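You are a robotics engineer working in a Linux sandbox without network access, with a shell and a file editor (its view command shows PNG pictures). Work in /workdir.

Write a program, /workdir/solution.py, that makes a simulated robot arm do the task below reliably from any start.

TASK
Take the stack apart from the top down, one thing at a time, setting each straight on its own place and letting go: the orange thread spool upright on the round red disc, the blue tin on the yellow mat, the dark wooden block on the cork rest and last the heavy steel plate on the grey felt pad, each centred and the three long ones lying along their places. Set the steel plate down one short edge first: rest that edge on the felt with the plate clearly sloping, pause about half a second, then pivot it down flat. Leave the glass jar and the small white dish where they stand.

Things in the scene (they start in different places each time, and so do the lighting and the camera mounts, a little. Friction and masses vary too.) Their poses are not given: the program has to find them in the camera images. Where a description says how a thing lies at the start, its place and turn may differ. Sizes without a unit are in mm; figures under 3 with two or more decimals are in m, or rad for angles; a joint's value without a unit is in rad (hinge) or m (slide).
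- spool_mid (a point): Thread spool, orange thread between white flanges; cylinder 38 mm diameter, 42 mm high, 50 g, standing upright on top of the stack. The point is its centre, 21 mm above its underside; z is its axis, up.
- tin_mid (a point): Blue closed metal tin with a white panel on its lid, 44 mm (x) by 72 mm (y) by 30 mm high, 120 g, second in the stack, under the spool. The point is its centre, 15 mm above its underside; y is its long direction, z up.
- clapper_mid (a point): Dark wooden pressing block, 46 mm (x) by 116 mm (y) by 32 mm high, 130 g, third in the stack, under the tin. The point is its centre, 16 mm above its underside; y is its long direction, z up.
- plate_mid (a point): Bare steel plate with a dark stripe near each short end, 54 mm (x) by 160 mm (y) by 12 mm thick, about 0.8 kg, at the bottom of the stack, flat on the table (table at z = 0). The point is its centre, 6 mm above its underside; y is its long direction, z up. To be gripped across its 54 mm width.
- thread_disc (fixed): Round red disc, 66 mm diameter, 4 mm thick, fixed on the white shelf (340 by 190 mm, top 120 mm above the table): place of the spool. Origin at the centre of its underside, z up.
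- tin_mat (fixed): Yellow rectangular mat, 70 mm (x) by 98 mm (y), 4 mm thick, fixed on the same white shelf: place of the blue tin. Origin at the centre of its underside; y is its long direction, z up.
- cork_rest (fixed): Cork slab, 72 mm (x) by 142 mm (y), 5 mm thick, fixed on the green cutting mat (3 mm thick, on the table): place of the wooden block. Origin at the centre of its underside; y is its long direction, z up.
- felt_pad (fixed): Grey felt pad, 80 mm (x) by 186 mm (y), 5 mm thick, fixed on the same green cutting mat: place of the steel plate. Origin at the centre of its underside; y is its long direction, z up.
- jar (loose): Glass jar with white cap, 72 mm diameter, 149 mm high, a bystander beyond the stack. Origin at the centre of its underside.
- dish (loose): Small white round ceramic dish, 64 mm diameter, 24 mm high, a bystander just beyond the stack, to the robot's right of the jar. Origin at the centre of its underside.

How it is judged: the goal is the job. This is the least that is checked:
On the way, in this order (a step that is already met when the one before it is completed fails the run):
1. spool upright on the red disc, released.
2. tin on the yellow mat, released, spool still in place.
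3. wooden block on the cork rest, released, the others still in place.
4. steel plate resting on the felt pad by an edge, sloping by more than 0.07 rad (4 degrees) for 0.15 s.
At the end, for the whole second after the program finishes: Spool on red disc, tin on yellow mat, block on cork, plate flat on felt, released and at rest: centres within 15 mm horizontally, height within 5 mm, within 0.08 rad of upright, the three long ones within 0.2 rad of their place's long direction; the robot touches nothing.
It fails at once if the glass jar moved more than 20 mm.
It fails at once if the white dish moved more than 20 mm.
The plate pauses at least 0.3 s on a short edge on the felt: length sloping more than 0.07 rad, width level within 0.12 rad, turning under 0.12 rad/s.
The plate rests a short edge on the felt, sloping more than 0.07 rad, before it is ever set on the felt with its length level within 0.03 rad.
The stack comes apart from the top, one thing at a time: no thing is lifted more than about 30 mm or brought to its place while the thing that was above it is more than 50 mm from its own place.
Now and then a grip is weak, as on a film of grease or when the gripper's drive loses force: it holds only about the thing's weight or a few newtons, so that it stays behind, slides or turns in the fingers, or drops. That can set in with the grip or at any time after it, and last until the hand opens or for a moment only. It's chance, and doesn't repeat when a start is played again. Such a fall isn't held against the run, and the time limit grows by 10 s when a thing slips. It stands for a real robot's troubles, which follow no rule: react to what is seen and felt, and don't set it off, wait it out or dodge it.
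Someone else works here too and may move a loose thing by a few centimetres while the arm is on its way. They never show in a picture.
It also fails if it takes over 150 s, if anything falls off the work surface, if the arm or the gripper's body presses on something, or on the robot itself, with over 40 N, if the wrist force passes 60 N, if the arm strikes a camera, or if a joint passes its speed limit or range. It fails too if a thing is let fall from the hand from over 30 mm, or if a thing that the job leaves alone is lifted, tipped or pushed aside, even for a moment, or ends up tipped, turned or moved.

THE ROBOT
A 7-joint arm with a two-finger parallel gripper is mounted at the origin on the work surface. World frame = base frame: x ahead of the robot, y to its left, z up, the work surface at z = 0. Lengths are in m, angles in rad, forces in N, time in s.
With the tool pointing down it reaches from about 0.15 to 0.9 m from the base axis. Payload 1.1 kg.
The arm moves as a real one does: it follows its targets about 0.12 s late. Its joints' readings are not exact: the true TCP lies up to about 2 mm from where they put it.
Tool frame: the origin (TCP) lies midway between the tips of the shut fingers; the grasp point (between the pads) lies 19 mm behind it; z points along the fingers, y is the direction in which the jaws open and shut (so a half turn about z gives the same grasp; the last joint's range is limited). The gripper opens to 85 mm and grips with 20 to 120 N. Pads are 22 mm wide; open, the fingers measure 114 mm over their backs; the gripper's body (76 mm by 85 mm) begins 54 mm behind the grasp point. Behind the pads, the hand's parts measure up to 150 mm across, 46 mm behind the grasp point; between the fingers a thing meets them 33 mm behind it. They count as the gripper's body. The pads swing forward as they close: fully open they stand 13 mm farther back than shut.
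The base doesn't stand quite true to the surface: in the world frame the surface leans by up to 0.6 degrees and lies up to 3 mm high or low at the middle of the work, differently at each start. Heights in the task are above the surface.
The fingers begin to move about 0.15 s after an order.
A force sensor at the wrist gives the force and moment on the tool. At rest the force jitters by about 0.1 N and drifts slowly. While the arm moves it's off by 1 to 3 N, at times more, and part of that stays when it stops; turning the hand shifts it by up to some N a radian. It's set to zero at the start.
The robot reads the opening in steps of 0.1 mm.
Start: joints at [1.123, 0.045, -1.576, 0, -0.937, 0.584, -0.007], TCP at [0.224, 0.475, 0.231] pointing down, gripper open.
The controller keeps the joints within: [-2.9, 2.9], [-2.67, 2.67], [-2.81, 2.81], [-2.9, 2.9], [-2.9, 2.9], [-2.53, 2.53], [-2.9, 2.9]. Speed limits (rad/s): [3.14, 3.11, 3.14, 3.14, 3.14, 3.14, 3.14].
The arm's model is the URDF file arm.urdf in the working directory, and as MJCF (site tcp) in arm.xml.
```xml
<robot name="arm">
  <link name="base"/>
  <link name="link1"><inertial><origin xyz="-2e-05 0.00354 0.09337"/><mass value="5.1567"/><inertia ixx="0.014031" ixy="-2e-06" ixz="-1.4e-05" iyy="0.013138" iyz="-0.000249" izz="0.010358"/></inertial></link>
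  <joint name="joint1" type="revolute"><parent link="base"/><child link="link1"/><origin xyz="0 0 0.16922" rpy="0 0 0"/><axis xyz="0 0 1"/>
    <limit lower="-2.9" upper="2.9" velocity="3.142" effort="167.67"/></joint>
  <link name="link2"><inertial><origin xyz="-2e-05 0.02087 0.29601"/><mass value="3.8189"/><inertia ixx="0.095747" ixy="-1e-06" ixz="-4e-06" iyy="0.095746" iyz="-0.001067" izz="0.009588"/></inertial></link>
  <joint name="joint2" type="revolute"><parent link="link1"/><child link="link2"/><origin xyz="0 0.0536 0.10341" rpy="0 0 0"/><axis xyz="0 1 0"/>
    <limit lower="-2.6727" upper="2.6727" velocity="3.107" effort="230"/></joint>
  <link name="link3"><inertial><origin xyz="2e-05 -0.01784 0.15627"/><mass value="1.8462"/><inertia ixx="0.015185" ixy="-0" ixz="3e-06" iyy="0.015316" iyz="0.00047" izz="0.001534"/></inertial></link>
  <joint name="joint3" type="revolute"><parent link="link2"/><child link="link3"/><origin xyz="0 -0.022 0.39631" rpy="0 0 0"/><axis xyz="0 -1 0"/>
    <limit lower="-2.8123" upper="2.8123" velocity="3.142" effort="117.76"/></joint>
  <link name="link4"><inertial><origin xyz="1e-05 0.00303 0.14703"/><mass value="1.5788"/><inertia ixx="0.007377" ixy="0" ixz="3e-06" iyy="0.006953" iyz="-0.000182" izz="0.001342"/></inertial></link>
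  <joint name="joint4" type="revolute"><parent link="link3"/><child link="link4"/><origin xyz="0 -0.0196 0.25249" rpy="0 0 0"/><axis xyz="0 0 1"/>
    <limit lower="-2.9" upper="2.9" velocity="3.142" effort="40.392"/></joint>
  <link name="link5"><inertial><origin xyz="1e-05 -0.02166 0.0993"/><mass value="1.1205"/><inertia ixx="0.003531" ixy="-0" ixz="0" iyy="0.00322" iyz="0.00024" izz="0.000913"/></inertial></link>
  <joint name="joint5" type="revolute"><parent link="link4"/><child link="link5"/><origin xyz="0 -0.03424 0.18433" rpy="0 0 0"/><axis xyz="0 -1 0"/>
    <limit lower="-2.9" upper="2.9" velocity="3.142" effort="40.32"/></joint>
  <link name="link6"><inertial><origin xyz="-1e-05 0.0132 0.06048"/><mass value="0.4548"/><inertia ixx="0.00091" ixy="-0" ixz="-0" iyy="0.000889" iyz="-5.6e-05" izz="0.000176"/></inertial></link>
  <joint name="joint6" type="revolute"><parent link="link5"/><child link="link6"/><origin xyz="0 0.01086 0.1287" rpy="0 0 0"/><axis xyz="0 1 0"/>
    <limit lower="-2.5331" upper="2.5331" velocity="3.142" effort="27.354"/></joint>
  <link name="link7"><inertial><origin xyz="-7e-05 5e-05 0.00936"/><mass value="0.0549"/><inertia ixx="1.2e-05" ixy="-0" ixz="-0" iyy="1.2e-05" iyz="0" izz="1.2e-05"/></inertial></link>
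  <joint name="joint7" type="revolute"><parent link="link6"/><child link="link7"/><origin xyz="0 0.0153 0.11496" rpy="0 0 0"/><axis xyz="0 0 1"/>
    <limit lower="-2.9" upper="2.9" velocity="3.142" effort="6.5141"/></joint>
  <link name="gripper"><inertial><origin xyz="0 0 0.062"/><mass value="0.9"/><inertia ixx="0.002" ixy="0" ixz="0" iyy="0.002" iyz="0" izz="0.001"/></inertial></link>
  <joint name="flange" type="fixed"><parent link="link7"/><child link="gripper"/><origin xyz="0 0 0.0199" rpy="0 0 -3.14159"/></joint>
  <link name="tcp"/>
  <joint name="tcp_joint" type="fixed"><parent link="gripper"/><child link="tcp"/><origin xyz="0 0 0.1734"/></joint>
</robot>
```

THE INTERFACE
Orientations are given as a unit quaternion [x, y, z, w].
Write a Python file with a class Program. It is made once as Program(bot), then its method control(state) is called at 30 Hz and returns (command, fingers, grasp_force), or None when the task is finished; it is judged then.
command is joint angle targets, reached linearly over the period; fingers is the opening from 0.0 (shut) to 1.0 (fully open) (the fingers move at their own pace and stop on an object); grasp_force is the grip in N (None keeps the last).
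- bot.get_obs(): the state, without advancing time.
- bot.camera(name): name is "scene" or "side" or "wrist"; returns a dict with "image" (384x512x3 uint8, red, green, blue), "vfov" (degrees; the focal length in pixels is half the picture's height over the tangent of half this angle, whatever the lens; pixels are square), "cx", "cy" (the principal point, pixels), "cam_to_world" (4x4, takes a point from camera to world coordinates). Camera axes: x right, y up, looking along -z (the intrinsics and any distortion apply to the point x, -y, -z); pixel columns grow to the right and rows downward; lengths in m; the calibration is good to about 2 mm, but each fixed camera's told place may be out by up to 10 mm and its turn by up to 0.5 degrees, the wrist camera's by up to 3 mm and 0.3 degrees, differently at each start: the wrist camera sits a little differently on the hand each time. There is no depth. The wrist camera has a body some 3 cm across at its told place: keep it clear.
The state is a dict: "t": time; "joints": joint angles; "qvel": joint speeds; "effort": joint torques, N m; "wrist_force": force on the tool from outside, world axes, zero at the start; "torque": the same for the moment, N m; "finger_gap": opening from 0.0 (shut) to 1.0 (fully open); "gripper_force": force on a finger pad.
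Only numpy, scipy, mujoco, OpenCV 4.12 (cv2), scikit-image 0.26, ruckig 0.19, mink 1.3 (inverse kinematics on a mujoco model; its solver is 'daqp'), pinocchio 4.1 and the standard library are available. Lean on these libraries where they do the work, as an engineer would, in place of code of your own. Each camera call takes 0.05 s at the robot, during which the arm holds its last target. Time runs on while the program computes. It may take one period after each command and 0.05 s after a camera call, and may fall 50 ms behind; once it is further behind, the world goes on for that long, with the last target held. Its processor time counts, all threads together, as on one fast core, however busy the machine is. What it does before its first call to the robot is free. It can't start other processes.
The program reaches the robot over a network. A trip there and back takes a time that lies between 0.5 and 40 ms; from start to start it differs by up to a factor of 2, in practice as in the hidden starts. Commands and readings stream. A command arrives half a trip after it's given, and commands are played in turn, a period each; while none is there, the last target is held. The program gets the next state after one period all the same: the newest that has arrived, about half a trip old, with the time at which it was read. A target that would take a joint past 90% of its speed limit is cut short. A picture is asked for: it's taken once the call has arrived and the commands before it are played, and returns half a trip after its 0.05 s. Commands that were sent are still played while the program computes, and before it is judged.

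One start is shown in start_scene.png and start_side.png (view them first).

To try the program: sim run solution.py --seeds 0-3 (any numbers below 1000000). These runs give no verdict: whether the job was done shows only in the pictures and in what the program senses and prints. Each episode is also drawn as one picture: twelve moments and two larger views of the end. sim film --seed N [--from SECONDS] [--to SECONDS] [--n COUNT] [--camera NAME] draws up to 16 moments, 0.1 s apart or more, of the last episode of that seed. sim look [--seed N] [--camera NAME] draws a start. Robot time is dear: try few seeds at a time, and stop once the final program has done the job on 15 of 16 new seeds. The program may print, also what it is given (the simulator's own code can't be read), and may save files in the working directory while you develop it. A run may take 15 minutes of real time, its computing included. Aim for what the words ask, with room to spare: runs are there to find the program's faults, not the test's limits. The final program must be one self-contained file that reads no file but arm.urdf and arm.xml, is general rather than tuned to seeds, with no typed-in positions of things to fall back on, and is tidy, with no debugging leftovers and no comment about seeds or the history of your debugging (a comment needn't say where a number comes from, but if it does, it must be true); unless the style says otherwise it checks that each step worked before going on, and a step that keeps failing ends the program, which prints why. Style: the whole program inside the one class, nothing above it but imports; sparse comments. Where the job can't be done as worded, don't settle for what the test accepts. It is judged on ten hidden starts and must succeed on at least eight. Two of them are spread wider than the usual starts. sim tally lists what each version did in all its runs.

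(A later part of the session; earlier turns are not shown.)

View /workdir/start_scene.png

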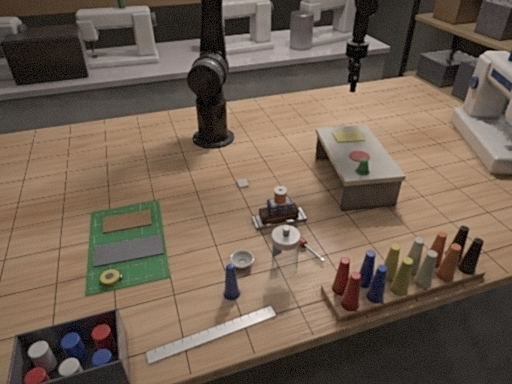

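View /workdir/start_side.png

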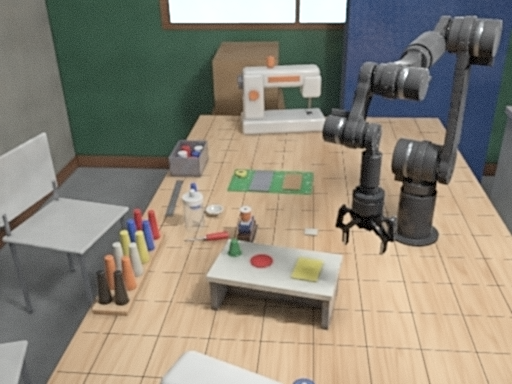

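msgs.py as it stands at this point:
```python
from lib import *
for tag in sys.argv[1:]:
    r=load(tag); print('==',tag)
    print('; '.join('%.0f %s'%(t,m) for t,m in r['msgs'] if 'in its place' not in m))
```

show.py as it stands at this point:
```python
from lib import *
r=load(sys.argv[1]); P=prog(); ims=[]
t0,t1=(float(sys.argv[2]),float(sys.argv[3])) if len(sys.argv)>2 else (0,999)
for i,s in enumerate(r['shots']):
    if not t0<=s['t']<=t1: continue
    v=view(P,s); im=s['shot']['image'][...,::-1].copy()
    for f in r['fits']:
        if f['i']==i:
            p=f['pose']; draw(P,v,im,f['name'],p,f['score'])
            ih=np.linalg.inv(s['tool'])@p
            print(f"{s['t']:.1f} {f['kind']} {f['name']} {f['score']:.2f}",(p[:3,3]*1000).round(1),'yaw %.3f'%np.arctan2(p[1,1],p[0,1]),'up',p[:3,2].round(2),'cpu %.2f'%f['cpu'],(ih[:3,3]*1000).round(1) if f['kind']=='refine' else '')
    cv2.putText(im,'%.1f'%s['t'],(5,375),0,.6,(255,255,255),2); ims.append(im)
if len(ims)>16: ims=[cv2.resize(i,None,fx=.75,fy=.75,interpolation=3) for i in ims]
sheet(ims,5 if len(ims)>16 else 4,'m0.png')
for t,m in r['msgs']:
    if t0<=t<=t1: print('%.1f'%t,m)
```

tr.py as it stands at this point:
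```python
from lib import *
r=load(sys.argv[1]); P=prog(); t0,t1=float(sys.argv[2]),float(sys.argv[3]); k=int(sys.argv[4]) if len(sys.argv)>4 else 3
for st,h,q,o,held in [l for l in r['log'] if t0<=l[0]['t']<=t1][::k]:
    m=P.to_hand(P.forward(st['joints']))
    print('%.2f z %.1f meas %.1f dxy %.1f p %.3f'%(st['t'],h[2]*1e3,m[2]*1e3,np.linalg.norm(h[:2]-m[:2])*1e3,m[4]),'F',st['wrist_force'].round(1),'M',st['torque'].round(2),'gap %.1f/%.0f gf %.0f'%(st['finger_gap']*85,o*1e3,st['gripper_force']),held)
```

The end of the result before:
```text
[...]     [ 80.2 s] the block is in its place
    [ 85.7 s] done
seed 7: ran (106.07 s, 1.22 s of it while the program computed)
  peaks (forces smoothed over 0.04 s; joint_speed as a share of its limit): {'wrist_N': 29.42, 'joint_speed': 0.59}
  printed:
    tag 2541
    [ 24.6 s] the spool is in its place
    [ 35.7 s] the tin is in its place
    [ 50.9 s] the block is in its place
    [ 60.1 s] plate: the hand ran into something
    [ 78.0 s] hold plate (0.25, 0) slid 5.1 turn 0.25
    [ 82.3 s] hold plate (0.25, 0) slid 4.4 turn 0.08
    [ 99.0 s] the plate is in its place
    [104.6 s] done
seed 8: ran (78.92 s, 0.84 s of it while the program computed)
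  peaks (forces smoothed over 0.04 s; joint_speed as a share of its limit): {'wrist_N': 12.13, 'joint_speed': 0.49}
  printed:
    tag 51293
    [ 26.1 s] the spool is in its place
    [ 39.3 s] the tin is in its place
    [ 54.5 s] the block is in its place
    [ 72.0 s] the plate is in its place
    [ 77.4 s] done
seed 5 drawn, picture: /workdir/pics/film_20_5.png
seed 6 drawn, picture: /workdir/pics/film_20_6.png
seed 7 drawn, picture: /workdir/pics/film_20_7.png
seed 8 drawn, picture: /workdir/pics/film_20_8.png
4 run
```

```bash
cd /workdir; python msgs.py 21391 21355 2541 51293; python show.py 21391 10 23 | grep -v refine; cp m0.png m1.png; python show.py 2541 52 100 | grep -v "lower\|hold"; python tr.py 2541 57.5 61 3
```

View /workdir/m0.png

View /workdir/m1.png

```text
== 21391
19 hold (0.91, 0) 0.0 0.00; 22 hold (0.59, 4) 4.5 0.00; 22 hold spool (0.59, 4) slid 4.5 turn 0.00; 24 lower miss -2.9; 26 placed? spool True off [-2.1 -1. ] ang 0.042; 31 hold (0.94, 0) 0.0 0.00; 34 hold (0.56, -1) 0.0 0.00; 37 lower miss -2.5; 38 placed? tin True off [ 0.1 -2.4] ang -0.006; 40 placed? spool True off [-1.  -0.7] ang 0.042; 40 placed? tin True off [-0.7 -3.3] ang -0.006; 47 hold (0.97, 0) 0.0 0.00; 50 hold (0.88, 0) 0.0 0.00; 52 lower miss 2.5; 53 placed? block True off [-1.1  0.7] ang 0.001; 53 giving up: there's no room to take the plate
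== 21355
19 hold (0.65, 25) 17.4 0.00; 19 hold spool (0.65, 25) slid 17.4 turn 0.00; 19 spool: it doesn't sit right in the fingers; 25 hold (0.9, 0) 0.0 0.00; 27 hold (0.49, 1) 0.0 0.00; 29 lower miss 0.4; 31 placed? spool True off [-0.1 -0.2] ang -0.109; 36 hold (0.93, 0) 0.0 0.00; 39 hold (0.63, 0) 0.0 0.00; 42 lower miss -2.3; 43 placed? tin True off [0.1 1.3] ang 0.000; 45 placed? spool True off [-0.1 -0.5] ang -0.109; 45 placed? tin True off [0.9 1.3] ang -0.007; 52 hold (0.88, 0) 0.0 0.00; 55 hold (0.52, 0) 0.0 0.00; 57 lower miss 2.3; 58 placed? block True off [0.7 3.3] ang 0.003; 65 lower miss -2.2; 67 hold plate 1.2 0.00; 70 hold plate 0.6 0.00; 73 lower miss -6.4; 73 hold plate 1.2 0.00; 77 placed? plate True off [-0.7 -1. ] ang 0.000; 78 placed? block False off [-1.7  5.8] ang -0.001; 78 placed? plate True off [-0.8 -2.4] ang 0.000; 80 placed? block True off [0.9 3.9] ang 0.005; 82 placed? block True off [-0.9  3.6] ang 0.005; 82 placed? plate True off [-0.9 -2.2] ang 0.000; 86 placed? spool True off [-0.  -0.5] ang -0.109; 86 placed? tin True off [0.9 1.4] ang -0.007; 86 done
== 2541
19 hold (0.92, 0) 0.0 0.00; 21 hold (0.63, 1) 0.0 0.00; 23 lower miss -0.1; 25 placed? spool True off [ 0.4 -0. ] ang 0.115; 30 hold (0.96, 0) 0.0 0.00; 32 hold (0.54, 0) 0.0 0.00; 34 lower miss -2.8; 36 placed? tin True off [-0.6 -3.4] ang 0.007; 37 placed? spool True off [1.1 0.2] ang 0.115; 37 placed? tin True off [-1.5 -3.3] ang 0.000; 44 hold (0.93, 0) 0.0 0.00; 48 hold (0.25, 0) 0.0 0.00; 50 lower miss 4.1; 51 placed? block True off [-0.7 -0.7] ang -0.000; 57 lower miss -1.9; 59 hold plate 1.5 0.00; 60 plate: the hand ran into something; 63 lower miss 27.3; 72 lower miss -1.9; 74 hold plate 0.6 0.00; 78 hold plate 5.1 0.25; 78 hold plate (0.25, 0) slid 5.1 turn 0.25; 82 lower miss -5.9; 82 hold plate 4.4 0.08; 82 hold plate (0.25, 0) slid 4.4 turn 0.08; 85 placed? plate False off [0.9 2.2] ang -0.003; 89 lower miss -0.1; 91 hold plate 0.1 0.00; 93 hold plate 0.5 0.00; 95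 lower miss -2.7; 95 hold plate 0.0 0.00; 99 placed? plate True off [ 0.9 -0.2] ang 0.000; 101 placed? block True off [-0.3 -0.2] ang -0.000; 101 placed? plate True off [ 2.1 -0.6] ang 0.000; 105 placed? spool True off [1.2 0.2] ang 0.115; 105 placed? tin True off [-1.4 -3.3] ang 0.008; 105 done
== 51293
19 hold (0.92, 0) 0.0 0.00; 22 hold (0.53, 0) 0.0 0.00; 25 lower miss -0.7; 26 placed? spool True off [0.4 0.5] ang -0.044; 32 hold (0.94, 0) 0.0 0.00; 35 hold (0.63, 0) 0.0 0.00; 38 lower miss -3.6; 39 placed? tin True off [0.5 2.5] ang 0.006; 41 placed? spool True off [1.4 1.3] ang -0.044; 41 placed? tin True off [-0.1  1.3] ang -0.010; 48 hold (0.94, 0) 0.0 0.00; 51 hold (0.52, 1) 0.0 0.00; 53 lower miss 3.3; 54 placed? block True off [ 0.  -0.2] ang -0.004; 61 lower miss -0.9; 63 hold plate 0.3 0.00; 66 hold plate 0.9 0.00; 68 lower miss 0.0; 68 hold plate 0.8 0.00; 72 placed? plate True off [ 0.6 -0.4] ang 0.000; 74 placed? block True off [ 0.7 -1.5] ang 0.000; 74 placed? plate True off [ 0.  -0.3] ang 0.003; 77 placed? spool True off [1.5 1.3] ang -0.044; 77 placed? tin True off [-0.1  1.3] ang 0.002; 77 done
11.2 search spool 0.86 [646.4 -56.2  92.7] yaw 1.571 up [0. 0. 1.] cpu 0.05 
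11.2 search tin 0.77 [645.9 -56.5  56.7] yaw -1.914 up [0. 0. 1.] cpu 0.03 
11.2 search block 0.48 [646.8 -59.1  25.7] yaw -1.929 up [0. 0. 1.] cpu 0.03 
11.2 search plate 0.75 [645.6 -55.8   3.7] yaw -1.899 up [0. 0. 1.] cpu 0.03 
12.5 search jar 0.79 [803.2   3.1 132. ] yaw 1.571 up [0. 0. 1.] cpu 0.04 
12.5 search dish 0.67 [641.4 -52.1  12. ] yaw 1.571 up [0. 0. 1.] cpu 0.02 
15.1 search spool 0.86 [641.8 -57.4  92.7] yaw 1.571 up [0. 0. 1.] cpu 0.05 
15.9 search spool 0.83 [641.5 -57.5  92.7] yaw 1.571 up [0. 0. 1.] cpu 0.04 
18.9 hold (0.91, 0) 0.0 0.00
21.7 hold (0.59, 4) 4.5 0.00
21.7 hold spool (0.59, 4) slid 4.5 turn 0.00
53.8 search plate 0.83 [ 449.9 -121.7    7.8] yaw -2.231 up [0. 0. 1.] cpu 0.06 
53.8 refine plate 0.85 [ 449.1 -121.9    4.3] yaw -2.230 up [0. 0. 1.] cpu 0.01 [-0.7 -1.3 64.5]
54.6 search plate 0.75 [ 449.  -122.     7.8] yaw -2.225 up [0. 0. 1.] cpu 0.06 
54.6 refine plate 0.75 [ 449.1 -122.     7.1] yaw -2.226 up [0. 0. 1.] cpu 0.00 [-0.7 -0.5 20.7]
58.4 refine plate 0.71 [ 448.8 -121.2    4. ] yaw -2.231 up [-0.  0.  1.] cpu 0.01 [-0.3 -1.2 -6. ]
58.4 refine plate 0.70 [ 449.1 -121.3    5.9] yaw -2.231 up [-0.  0.  1.] cpu 0.01 [-0.2 -0.9 -7.9]
59.2 refine plate 0.71 [ 448.8 -121.2   20.6] yaw -2.231 up [-0.  0.  1.] cpu 0.01 [-0.3 -1.2 -4.6]
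59.2 refine plate 0.71 [ 448.9 -121.1   20.7] yaw -2.231 up [-0. -0.  1.] cpu 0.01 [-0.2 -1.2 -4.7]
66.3 search plate 0.88 [ 448.7 -112.8    8. ] yaw -2.224 up [0. 0. 1.] cpu 0.18 
68.9 search plate 0.82 [ 448.6 -112.1    8. ] yaw -2.224 up [0. 0. 1.] cpu 0.05 
68.9 refine plate 0.85 [ 447.4 -112.5    3.7] yaw -2.217 up [0. 0. 1.] cpu 0.01 [-0.6 -1.2 65.3]
69.7 search plate 0.75 [ 447.7 -112.3    8. ] yaw -2.222 up [0. 0. 1.] cpu 0.06 
69.7 refine plate 0.76 [ 447.9 -112.7    6.9] yaw -2.222 up [0. 0. 1.] cpu 0.00 [-1.  -0.2 21. ]
73.4 refine plate 0.72 [ 446.8 -111.8    2.5] yaw -2.224 up [-0.  0.  1.] cpu 0.01 [-0.9 -1.6 -4.3]
73.4 refine plate 0.69 [ 447.9 -111.9    6. ] yaw -2.224 up [-0.  0.  1.] cpu 0.01 [-0.3 -0.7 -7.9]
74.2 refine plate 0.72 [ 446.8 -111.8   19.9] yaw -2.224 up [-0.  0.  1.] cpu 0.01 [-0.9 -1.6 -3.7]
74.2 refine plate 0.72 [ 446.8 -111.8   20.3] yaw -2.224 up [0.01 0.01 1.  ] cpu 0.01 [-0.9 -1.6 -4.2]
78.0 refine plate 0.33 [564.  272.   42.3] yaw -1.472 up [-0.02  0.2   0.98] cpu 0.01 [-0.9 -1.6 11.9]
78.0 refine plate 0.62 [563.2 279.6  60. ] yaw -1.472 up [ 0.01 -0.05  1.  ] cpu 0.01 [ 3.1 -1.6 -7. ]
82.3 refine plate 0.51 [563.5 277.2  31. ] yaw -1.472 up [-0.02  0.2   0.98] cpu 0.01 [  3.1  -1.6 -11.8]
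82.3 refine plate 0.70 [563.8 273.4  22.6] yaw -1.472 up [-0.01  0.12  0.99] cpu 0.01 [ 3.3 -1.6 -2.6]
85.3 search plate 0.77 [564.8 274.5  16.8] yaw -1.474 up [ 0. -0.  1.] cpu 0.06 
85.3 refine plate 0.79 [564.6 273.7  14.8] yaw -1.475 up [ 0. -0.  1.] cpu 0.01 [ 4.5 -0.8 65.2]
86.6 search plate 0.76 [564.7 273.9  16.8] yaw -1.474 up [ 0. -0.  1.] cpu 0.06 
86.6 refine plate 0.77 [564.5 273.8  16. ] yaw -1.474 up [ 0. -0.  1.] cpu 0.01 [-0.7 -0.4 20.8]
90.2 refine plate 0.74 [563.8 273.9  14. ] yaw -1.474 up [0. 0. 1.] cpu 0.01 [-0.5 -1.1 -5.2]
90.2 refine plate 0.70 [564.2 274.2  16.7] yaw -1.474 up [0. 0. 1.] cpu 0.01 [-0.3 -0.7 -7.9]
90.9 refine plate 0.73 [563.8 273.9  32.1] yaw -1.474 up [0. 0. 1.] cpu 0.01 [-0.5 -1.1 -5.3]
90.9 refine plate 0.73 [563.8 273.9  31.3] yaw -1.474 up [ 0.   -0.01  1.  ] cpu 0.01 [-0.5 -1.1 -4.4]
92.6 refine plate 0.66 [563.6 275.2  58.1] yaw -1.472 up [-0.02  0.2   0.98] cpu 0.01 [-0.5 -1.1 -5.8]
92.6 refine plate 0.73 [563.7 274.7  58.6] yaw -1.472 up [-0.02  0.2   0.98] cpu 0.01 [-1.1 -1.1 -6.2]
95.5 refine plate 0.74 [563.7 275.1  29.8] yaw -1.472 up [-0.02  0.2   0.98] cpu 0.01 [-0.5 -1.1 -5.8]
95.5 refine plate 0.75 [563.6 275.2  28.7] yaw -1.472 up [-0.02  0.17  0.98] cpu 0.01 [-0.2 -1.1 -4.7]
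99.0 search plate 0.82 [564.8 272.1  16.8] yaw -1.472 up [ 0. -0.  1.] cpu 0.06 
99.0 refine plate 0.85 [564.6 272.   15.2] yaw -1.472 up [ 0. -0.  1.] cpu 0.00 [-0.9 -0.5 62.6]
60.1 plate: the hand ran into something
85.3 placed? plate False off [0.9 2.2] ang -0.003
99.0 placed? plate True off [ 0.9 -0.2] ang 0.000
99.0 the plate is in its place
57.50 z -3.2 meas -10.7 dxy 0.2 p -0.000 F [-3.2  0.6  9.8] M [-0.07  0.26 -0.06] gap 78.0/78 gf 5 None
57.60 z -2.0 meas -9.5 dxy 1.7 p 0.001 F [-0.4  0.  -0.3] M [-0.01  0.01 -0.  ] gap 78.0/78 gf 0 None
57.70 z -2.0 meas -6.8 dxy 2.7 p 0.002 F [-0.   0.1 -0.5] M [ 0.    0.01 -0.01] gap 78.0/78 gf 0 None
57.80 z -2.0 meas -4.5 dxy 1.2 p 0.000 F [-0.1 -0.1  0. ] M [ 0. -0. -0.] gap 78.0/78 gf 0 None
57.90 z -2.0 meas -3.4 dxy 0.6 p 0.000 F [ 0.1 -0.4 -0.3] M [-0.02 -0.    0.  ] gap 78.0/0 gf 0 None
58.00 z -2.0 meas -2.9 dxy 0.4 p 0.000 F [ 0.1 -0.3 -0.3] M [-0.02  0.   -0.01] gap 78.0/0 gf 0 None
58.10 z -2.0 meas -2.5 dxy 0.2 p 0.000 F [-0.1 -0.2 -0.2] M [-0.02 -0.01 -0.01] gap 72.3/0 gf 0 None
58.20 z -2.0 meas -2.3 dxy 0.1 p -0.000 F [-0.3 -0.1 -0.4] M [-0.01  0.01 -0.01] gap 58.2/0 gf 0 None
58.30 z -2.0 meas -1.1 dxy 0.0 p 0.000 F [ 1.2 -0.4 -8.2] M [-0.03 -0.18 -0.  ] gap 50.5/0 gf 116 None
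58.40 z -2.0 meas -1.2 dxy 0.1 p 0.001 F [ 0.3 -0.2 -8. ] M [ 0.   -0.06  0.01] gap 50.5/0 gf 116 plate
58.56 z -0.2 meas -1.2 dxy 0.1 p 0.001 F [ 0.2 -0.2 -8.2] M [-0.02 -0.06 -0.01] gap 50.5/0 gf 116 plate
58.66 z 5.8 meas -1.1 dxy 0.6 p 0.001 F [ 1.  -0.7 -9.6] M [-0.03 -0.13  0.  ] gap 50.5/0 gf 116 plate
58.76 z 12.5 meas 0.9 dxy 3.0 p 0.002 F [ -0.6   0.1 -10.3] M [ 0.02  0.05 -0.  ] gap 50.5/0 gf 116 plate
58.86 z 15.8 meas 7.3 dxy 2.4 p 0.001 F [-0.2 -0.4 -8.9] M [ 0.02  0.03 -0.01] gap 50.5/0 gf 116 plate
58.96 z 16.0 meas 14.0 dxy 0.3 p -0.001 F [ 0.2 -0.2 -8. ] M [-0.01 -0.05  0.  ] gap 50.5/0 gf 116 plate
59.06 z 16.0 meas 16.3 dxy 0.9 p -0.001 F [ 0.5  0.  -8.6] M [ 0.   -0.06 -0.01] gap 50.5/0 gf 116 plate
59.16 z 16.0 meas 16.2 dxy 0.1 p -0.000 F [-0.1 -0.2 -9. ] M [ 0.02  0.02 -0.  ] gap 50.5/0 gf 116 plate
59.31 z 17.9 meas 16.2 dxy 0.1 p -0.000 F [-0.  -0.3 -8.9] M [ 0.01 -0.01 -0.  ] gap 50.5/0 gf 116 plate
59.41 z 25.7 meas 16.4 dxy 0.6 p 0.000 F [ 0.3 -0.5 -9.6] M [-0.   -0.05 -0.01] gap 50.5/0 gf 116 plate
59.51 z 40.4 meas 20.5 dxy 1.8 p 0.002 F [ -0.5  -0.9 -10.9] M [0.02 0.01 0.  ] gap 50.5/0 gf 116 plate
59.61 z 61.7 meas 32.1 dxy 1.8 p 0.002 F [-0.2 -0.3 -8.9] M [-0.01 -0.    0.01] gap 50.5/0 gf 116 plate
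59.71 z 86.3 meas 50.7 dxy 1.0 p 0.001 F [ 0.1 -0.3 -9.9] M [-0.   -0.05 -0.01] gap 50.5/0 gf 116 plate
59.81 z 111.2 meas 74.1 dxy 0.5 p 0.001 F [ 0.3  0.8 -9.4] M [ 0.01 -0.03 -0.01] gap 50.5/0 gf 116 plate
59.91 z 134.2 meas 98.2 dxy 0.6 p 0.000 F [  3.5  -0.3 -29.5] M [ 1.05 -0.73  0.17] gap 50.3/0 gf 121 plate
60.01 z 138.2 meas 118.9 dxy 3.9 p 0.003 F [ -1.7   7.2 -28.1] M [ 2.92  0.08 -0.76] gap 50.1/0 gf 119 plate
60.11 z 121.9 meas 136.0 dxy 1.8 p -0.000 F [ -1.    8.4 -15.5] M [ 2.83 -0.11 -0.32] gap 49.8/0 gf 117 None
60.21 z 121.9 meas 131.4 dxy 3.4 p -0.003 F [  3.8   6.3 -16.3] M [ 1.8  -0.83  0.02] gap 49.8/0 gf 117 None
60.31 z 121.9 meas 126.6 dxy 2.8 p -0.001 F [  0.1   3.9 -14.1] M [ 1.02 -0.2   0.01] gap 49.8/0 gf 118 None
60.41 z 121.9 meas 125.8 dxy 1.8 p 0.000 F [ -0.4   4.1 -13.7] M [ 1.11  0.01 -0.1 ] gap 49.8/0 gf 118 None
60.51 z 121.9 meas 125.1 dxy 1.2 p 0.001 F [  0.1   3.7 -13.4] M [ 1.04 -0.06 -0.05] gap 49.8/0 gf 118 None
60.61 z 121.6 meas 124.0 dxy 1.0 p 0.001 F [  0.5   3.  -13. ] M [ 0.89 -0.14 -0.03] gap 49.8/0 gf 118 None
60.71 z 119.2 meas 123.1 dxy 1.0 p 0.002 F [ -0.3   2.5 -12.2] M [ 0.73  0.03 -0.05] gap 49.8/0 gf 118 None
60.81 z 114.4 meas 121.4 dxy 1.9 p 0.002 F [  0.3   0.7 -10.2] M [ 0.36 -0.03 -0.03] gap 49.8/0 gf 118 None
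60.91 z 108.4 meas 118.0 dxy 2.4 p 0.002 F [ 0.7 -0.3 -8.8] M [-0.06  0.01  0.  ] gap 49.8/0 gf 118 None
```

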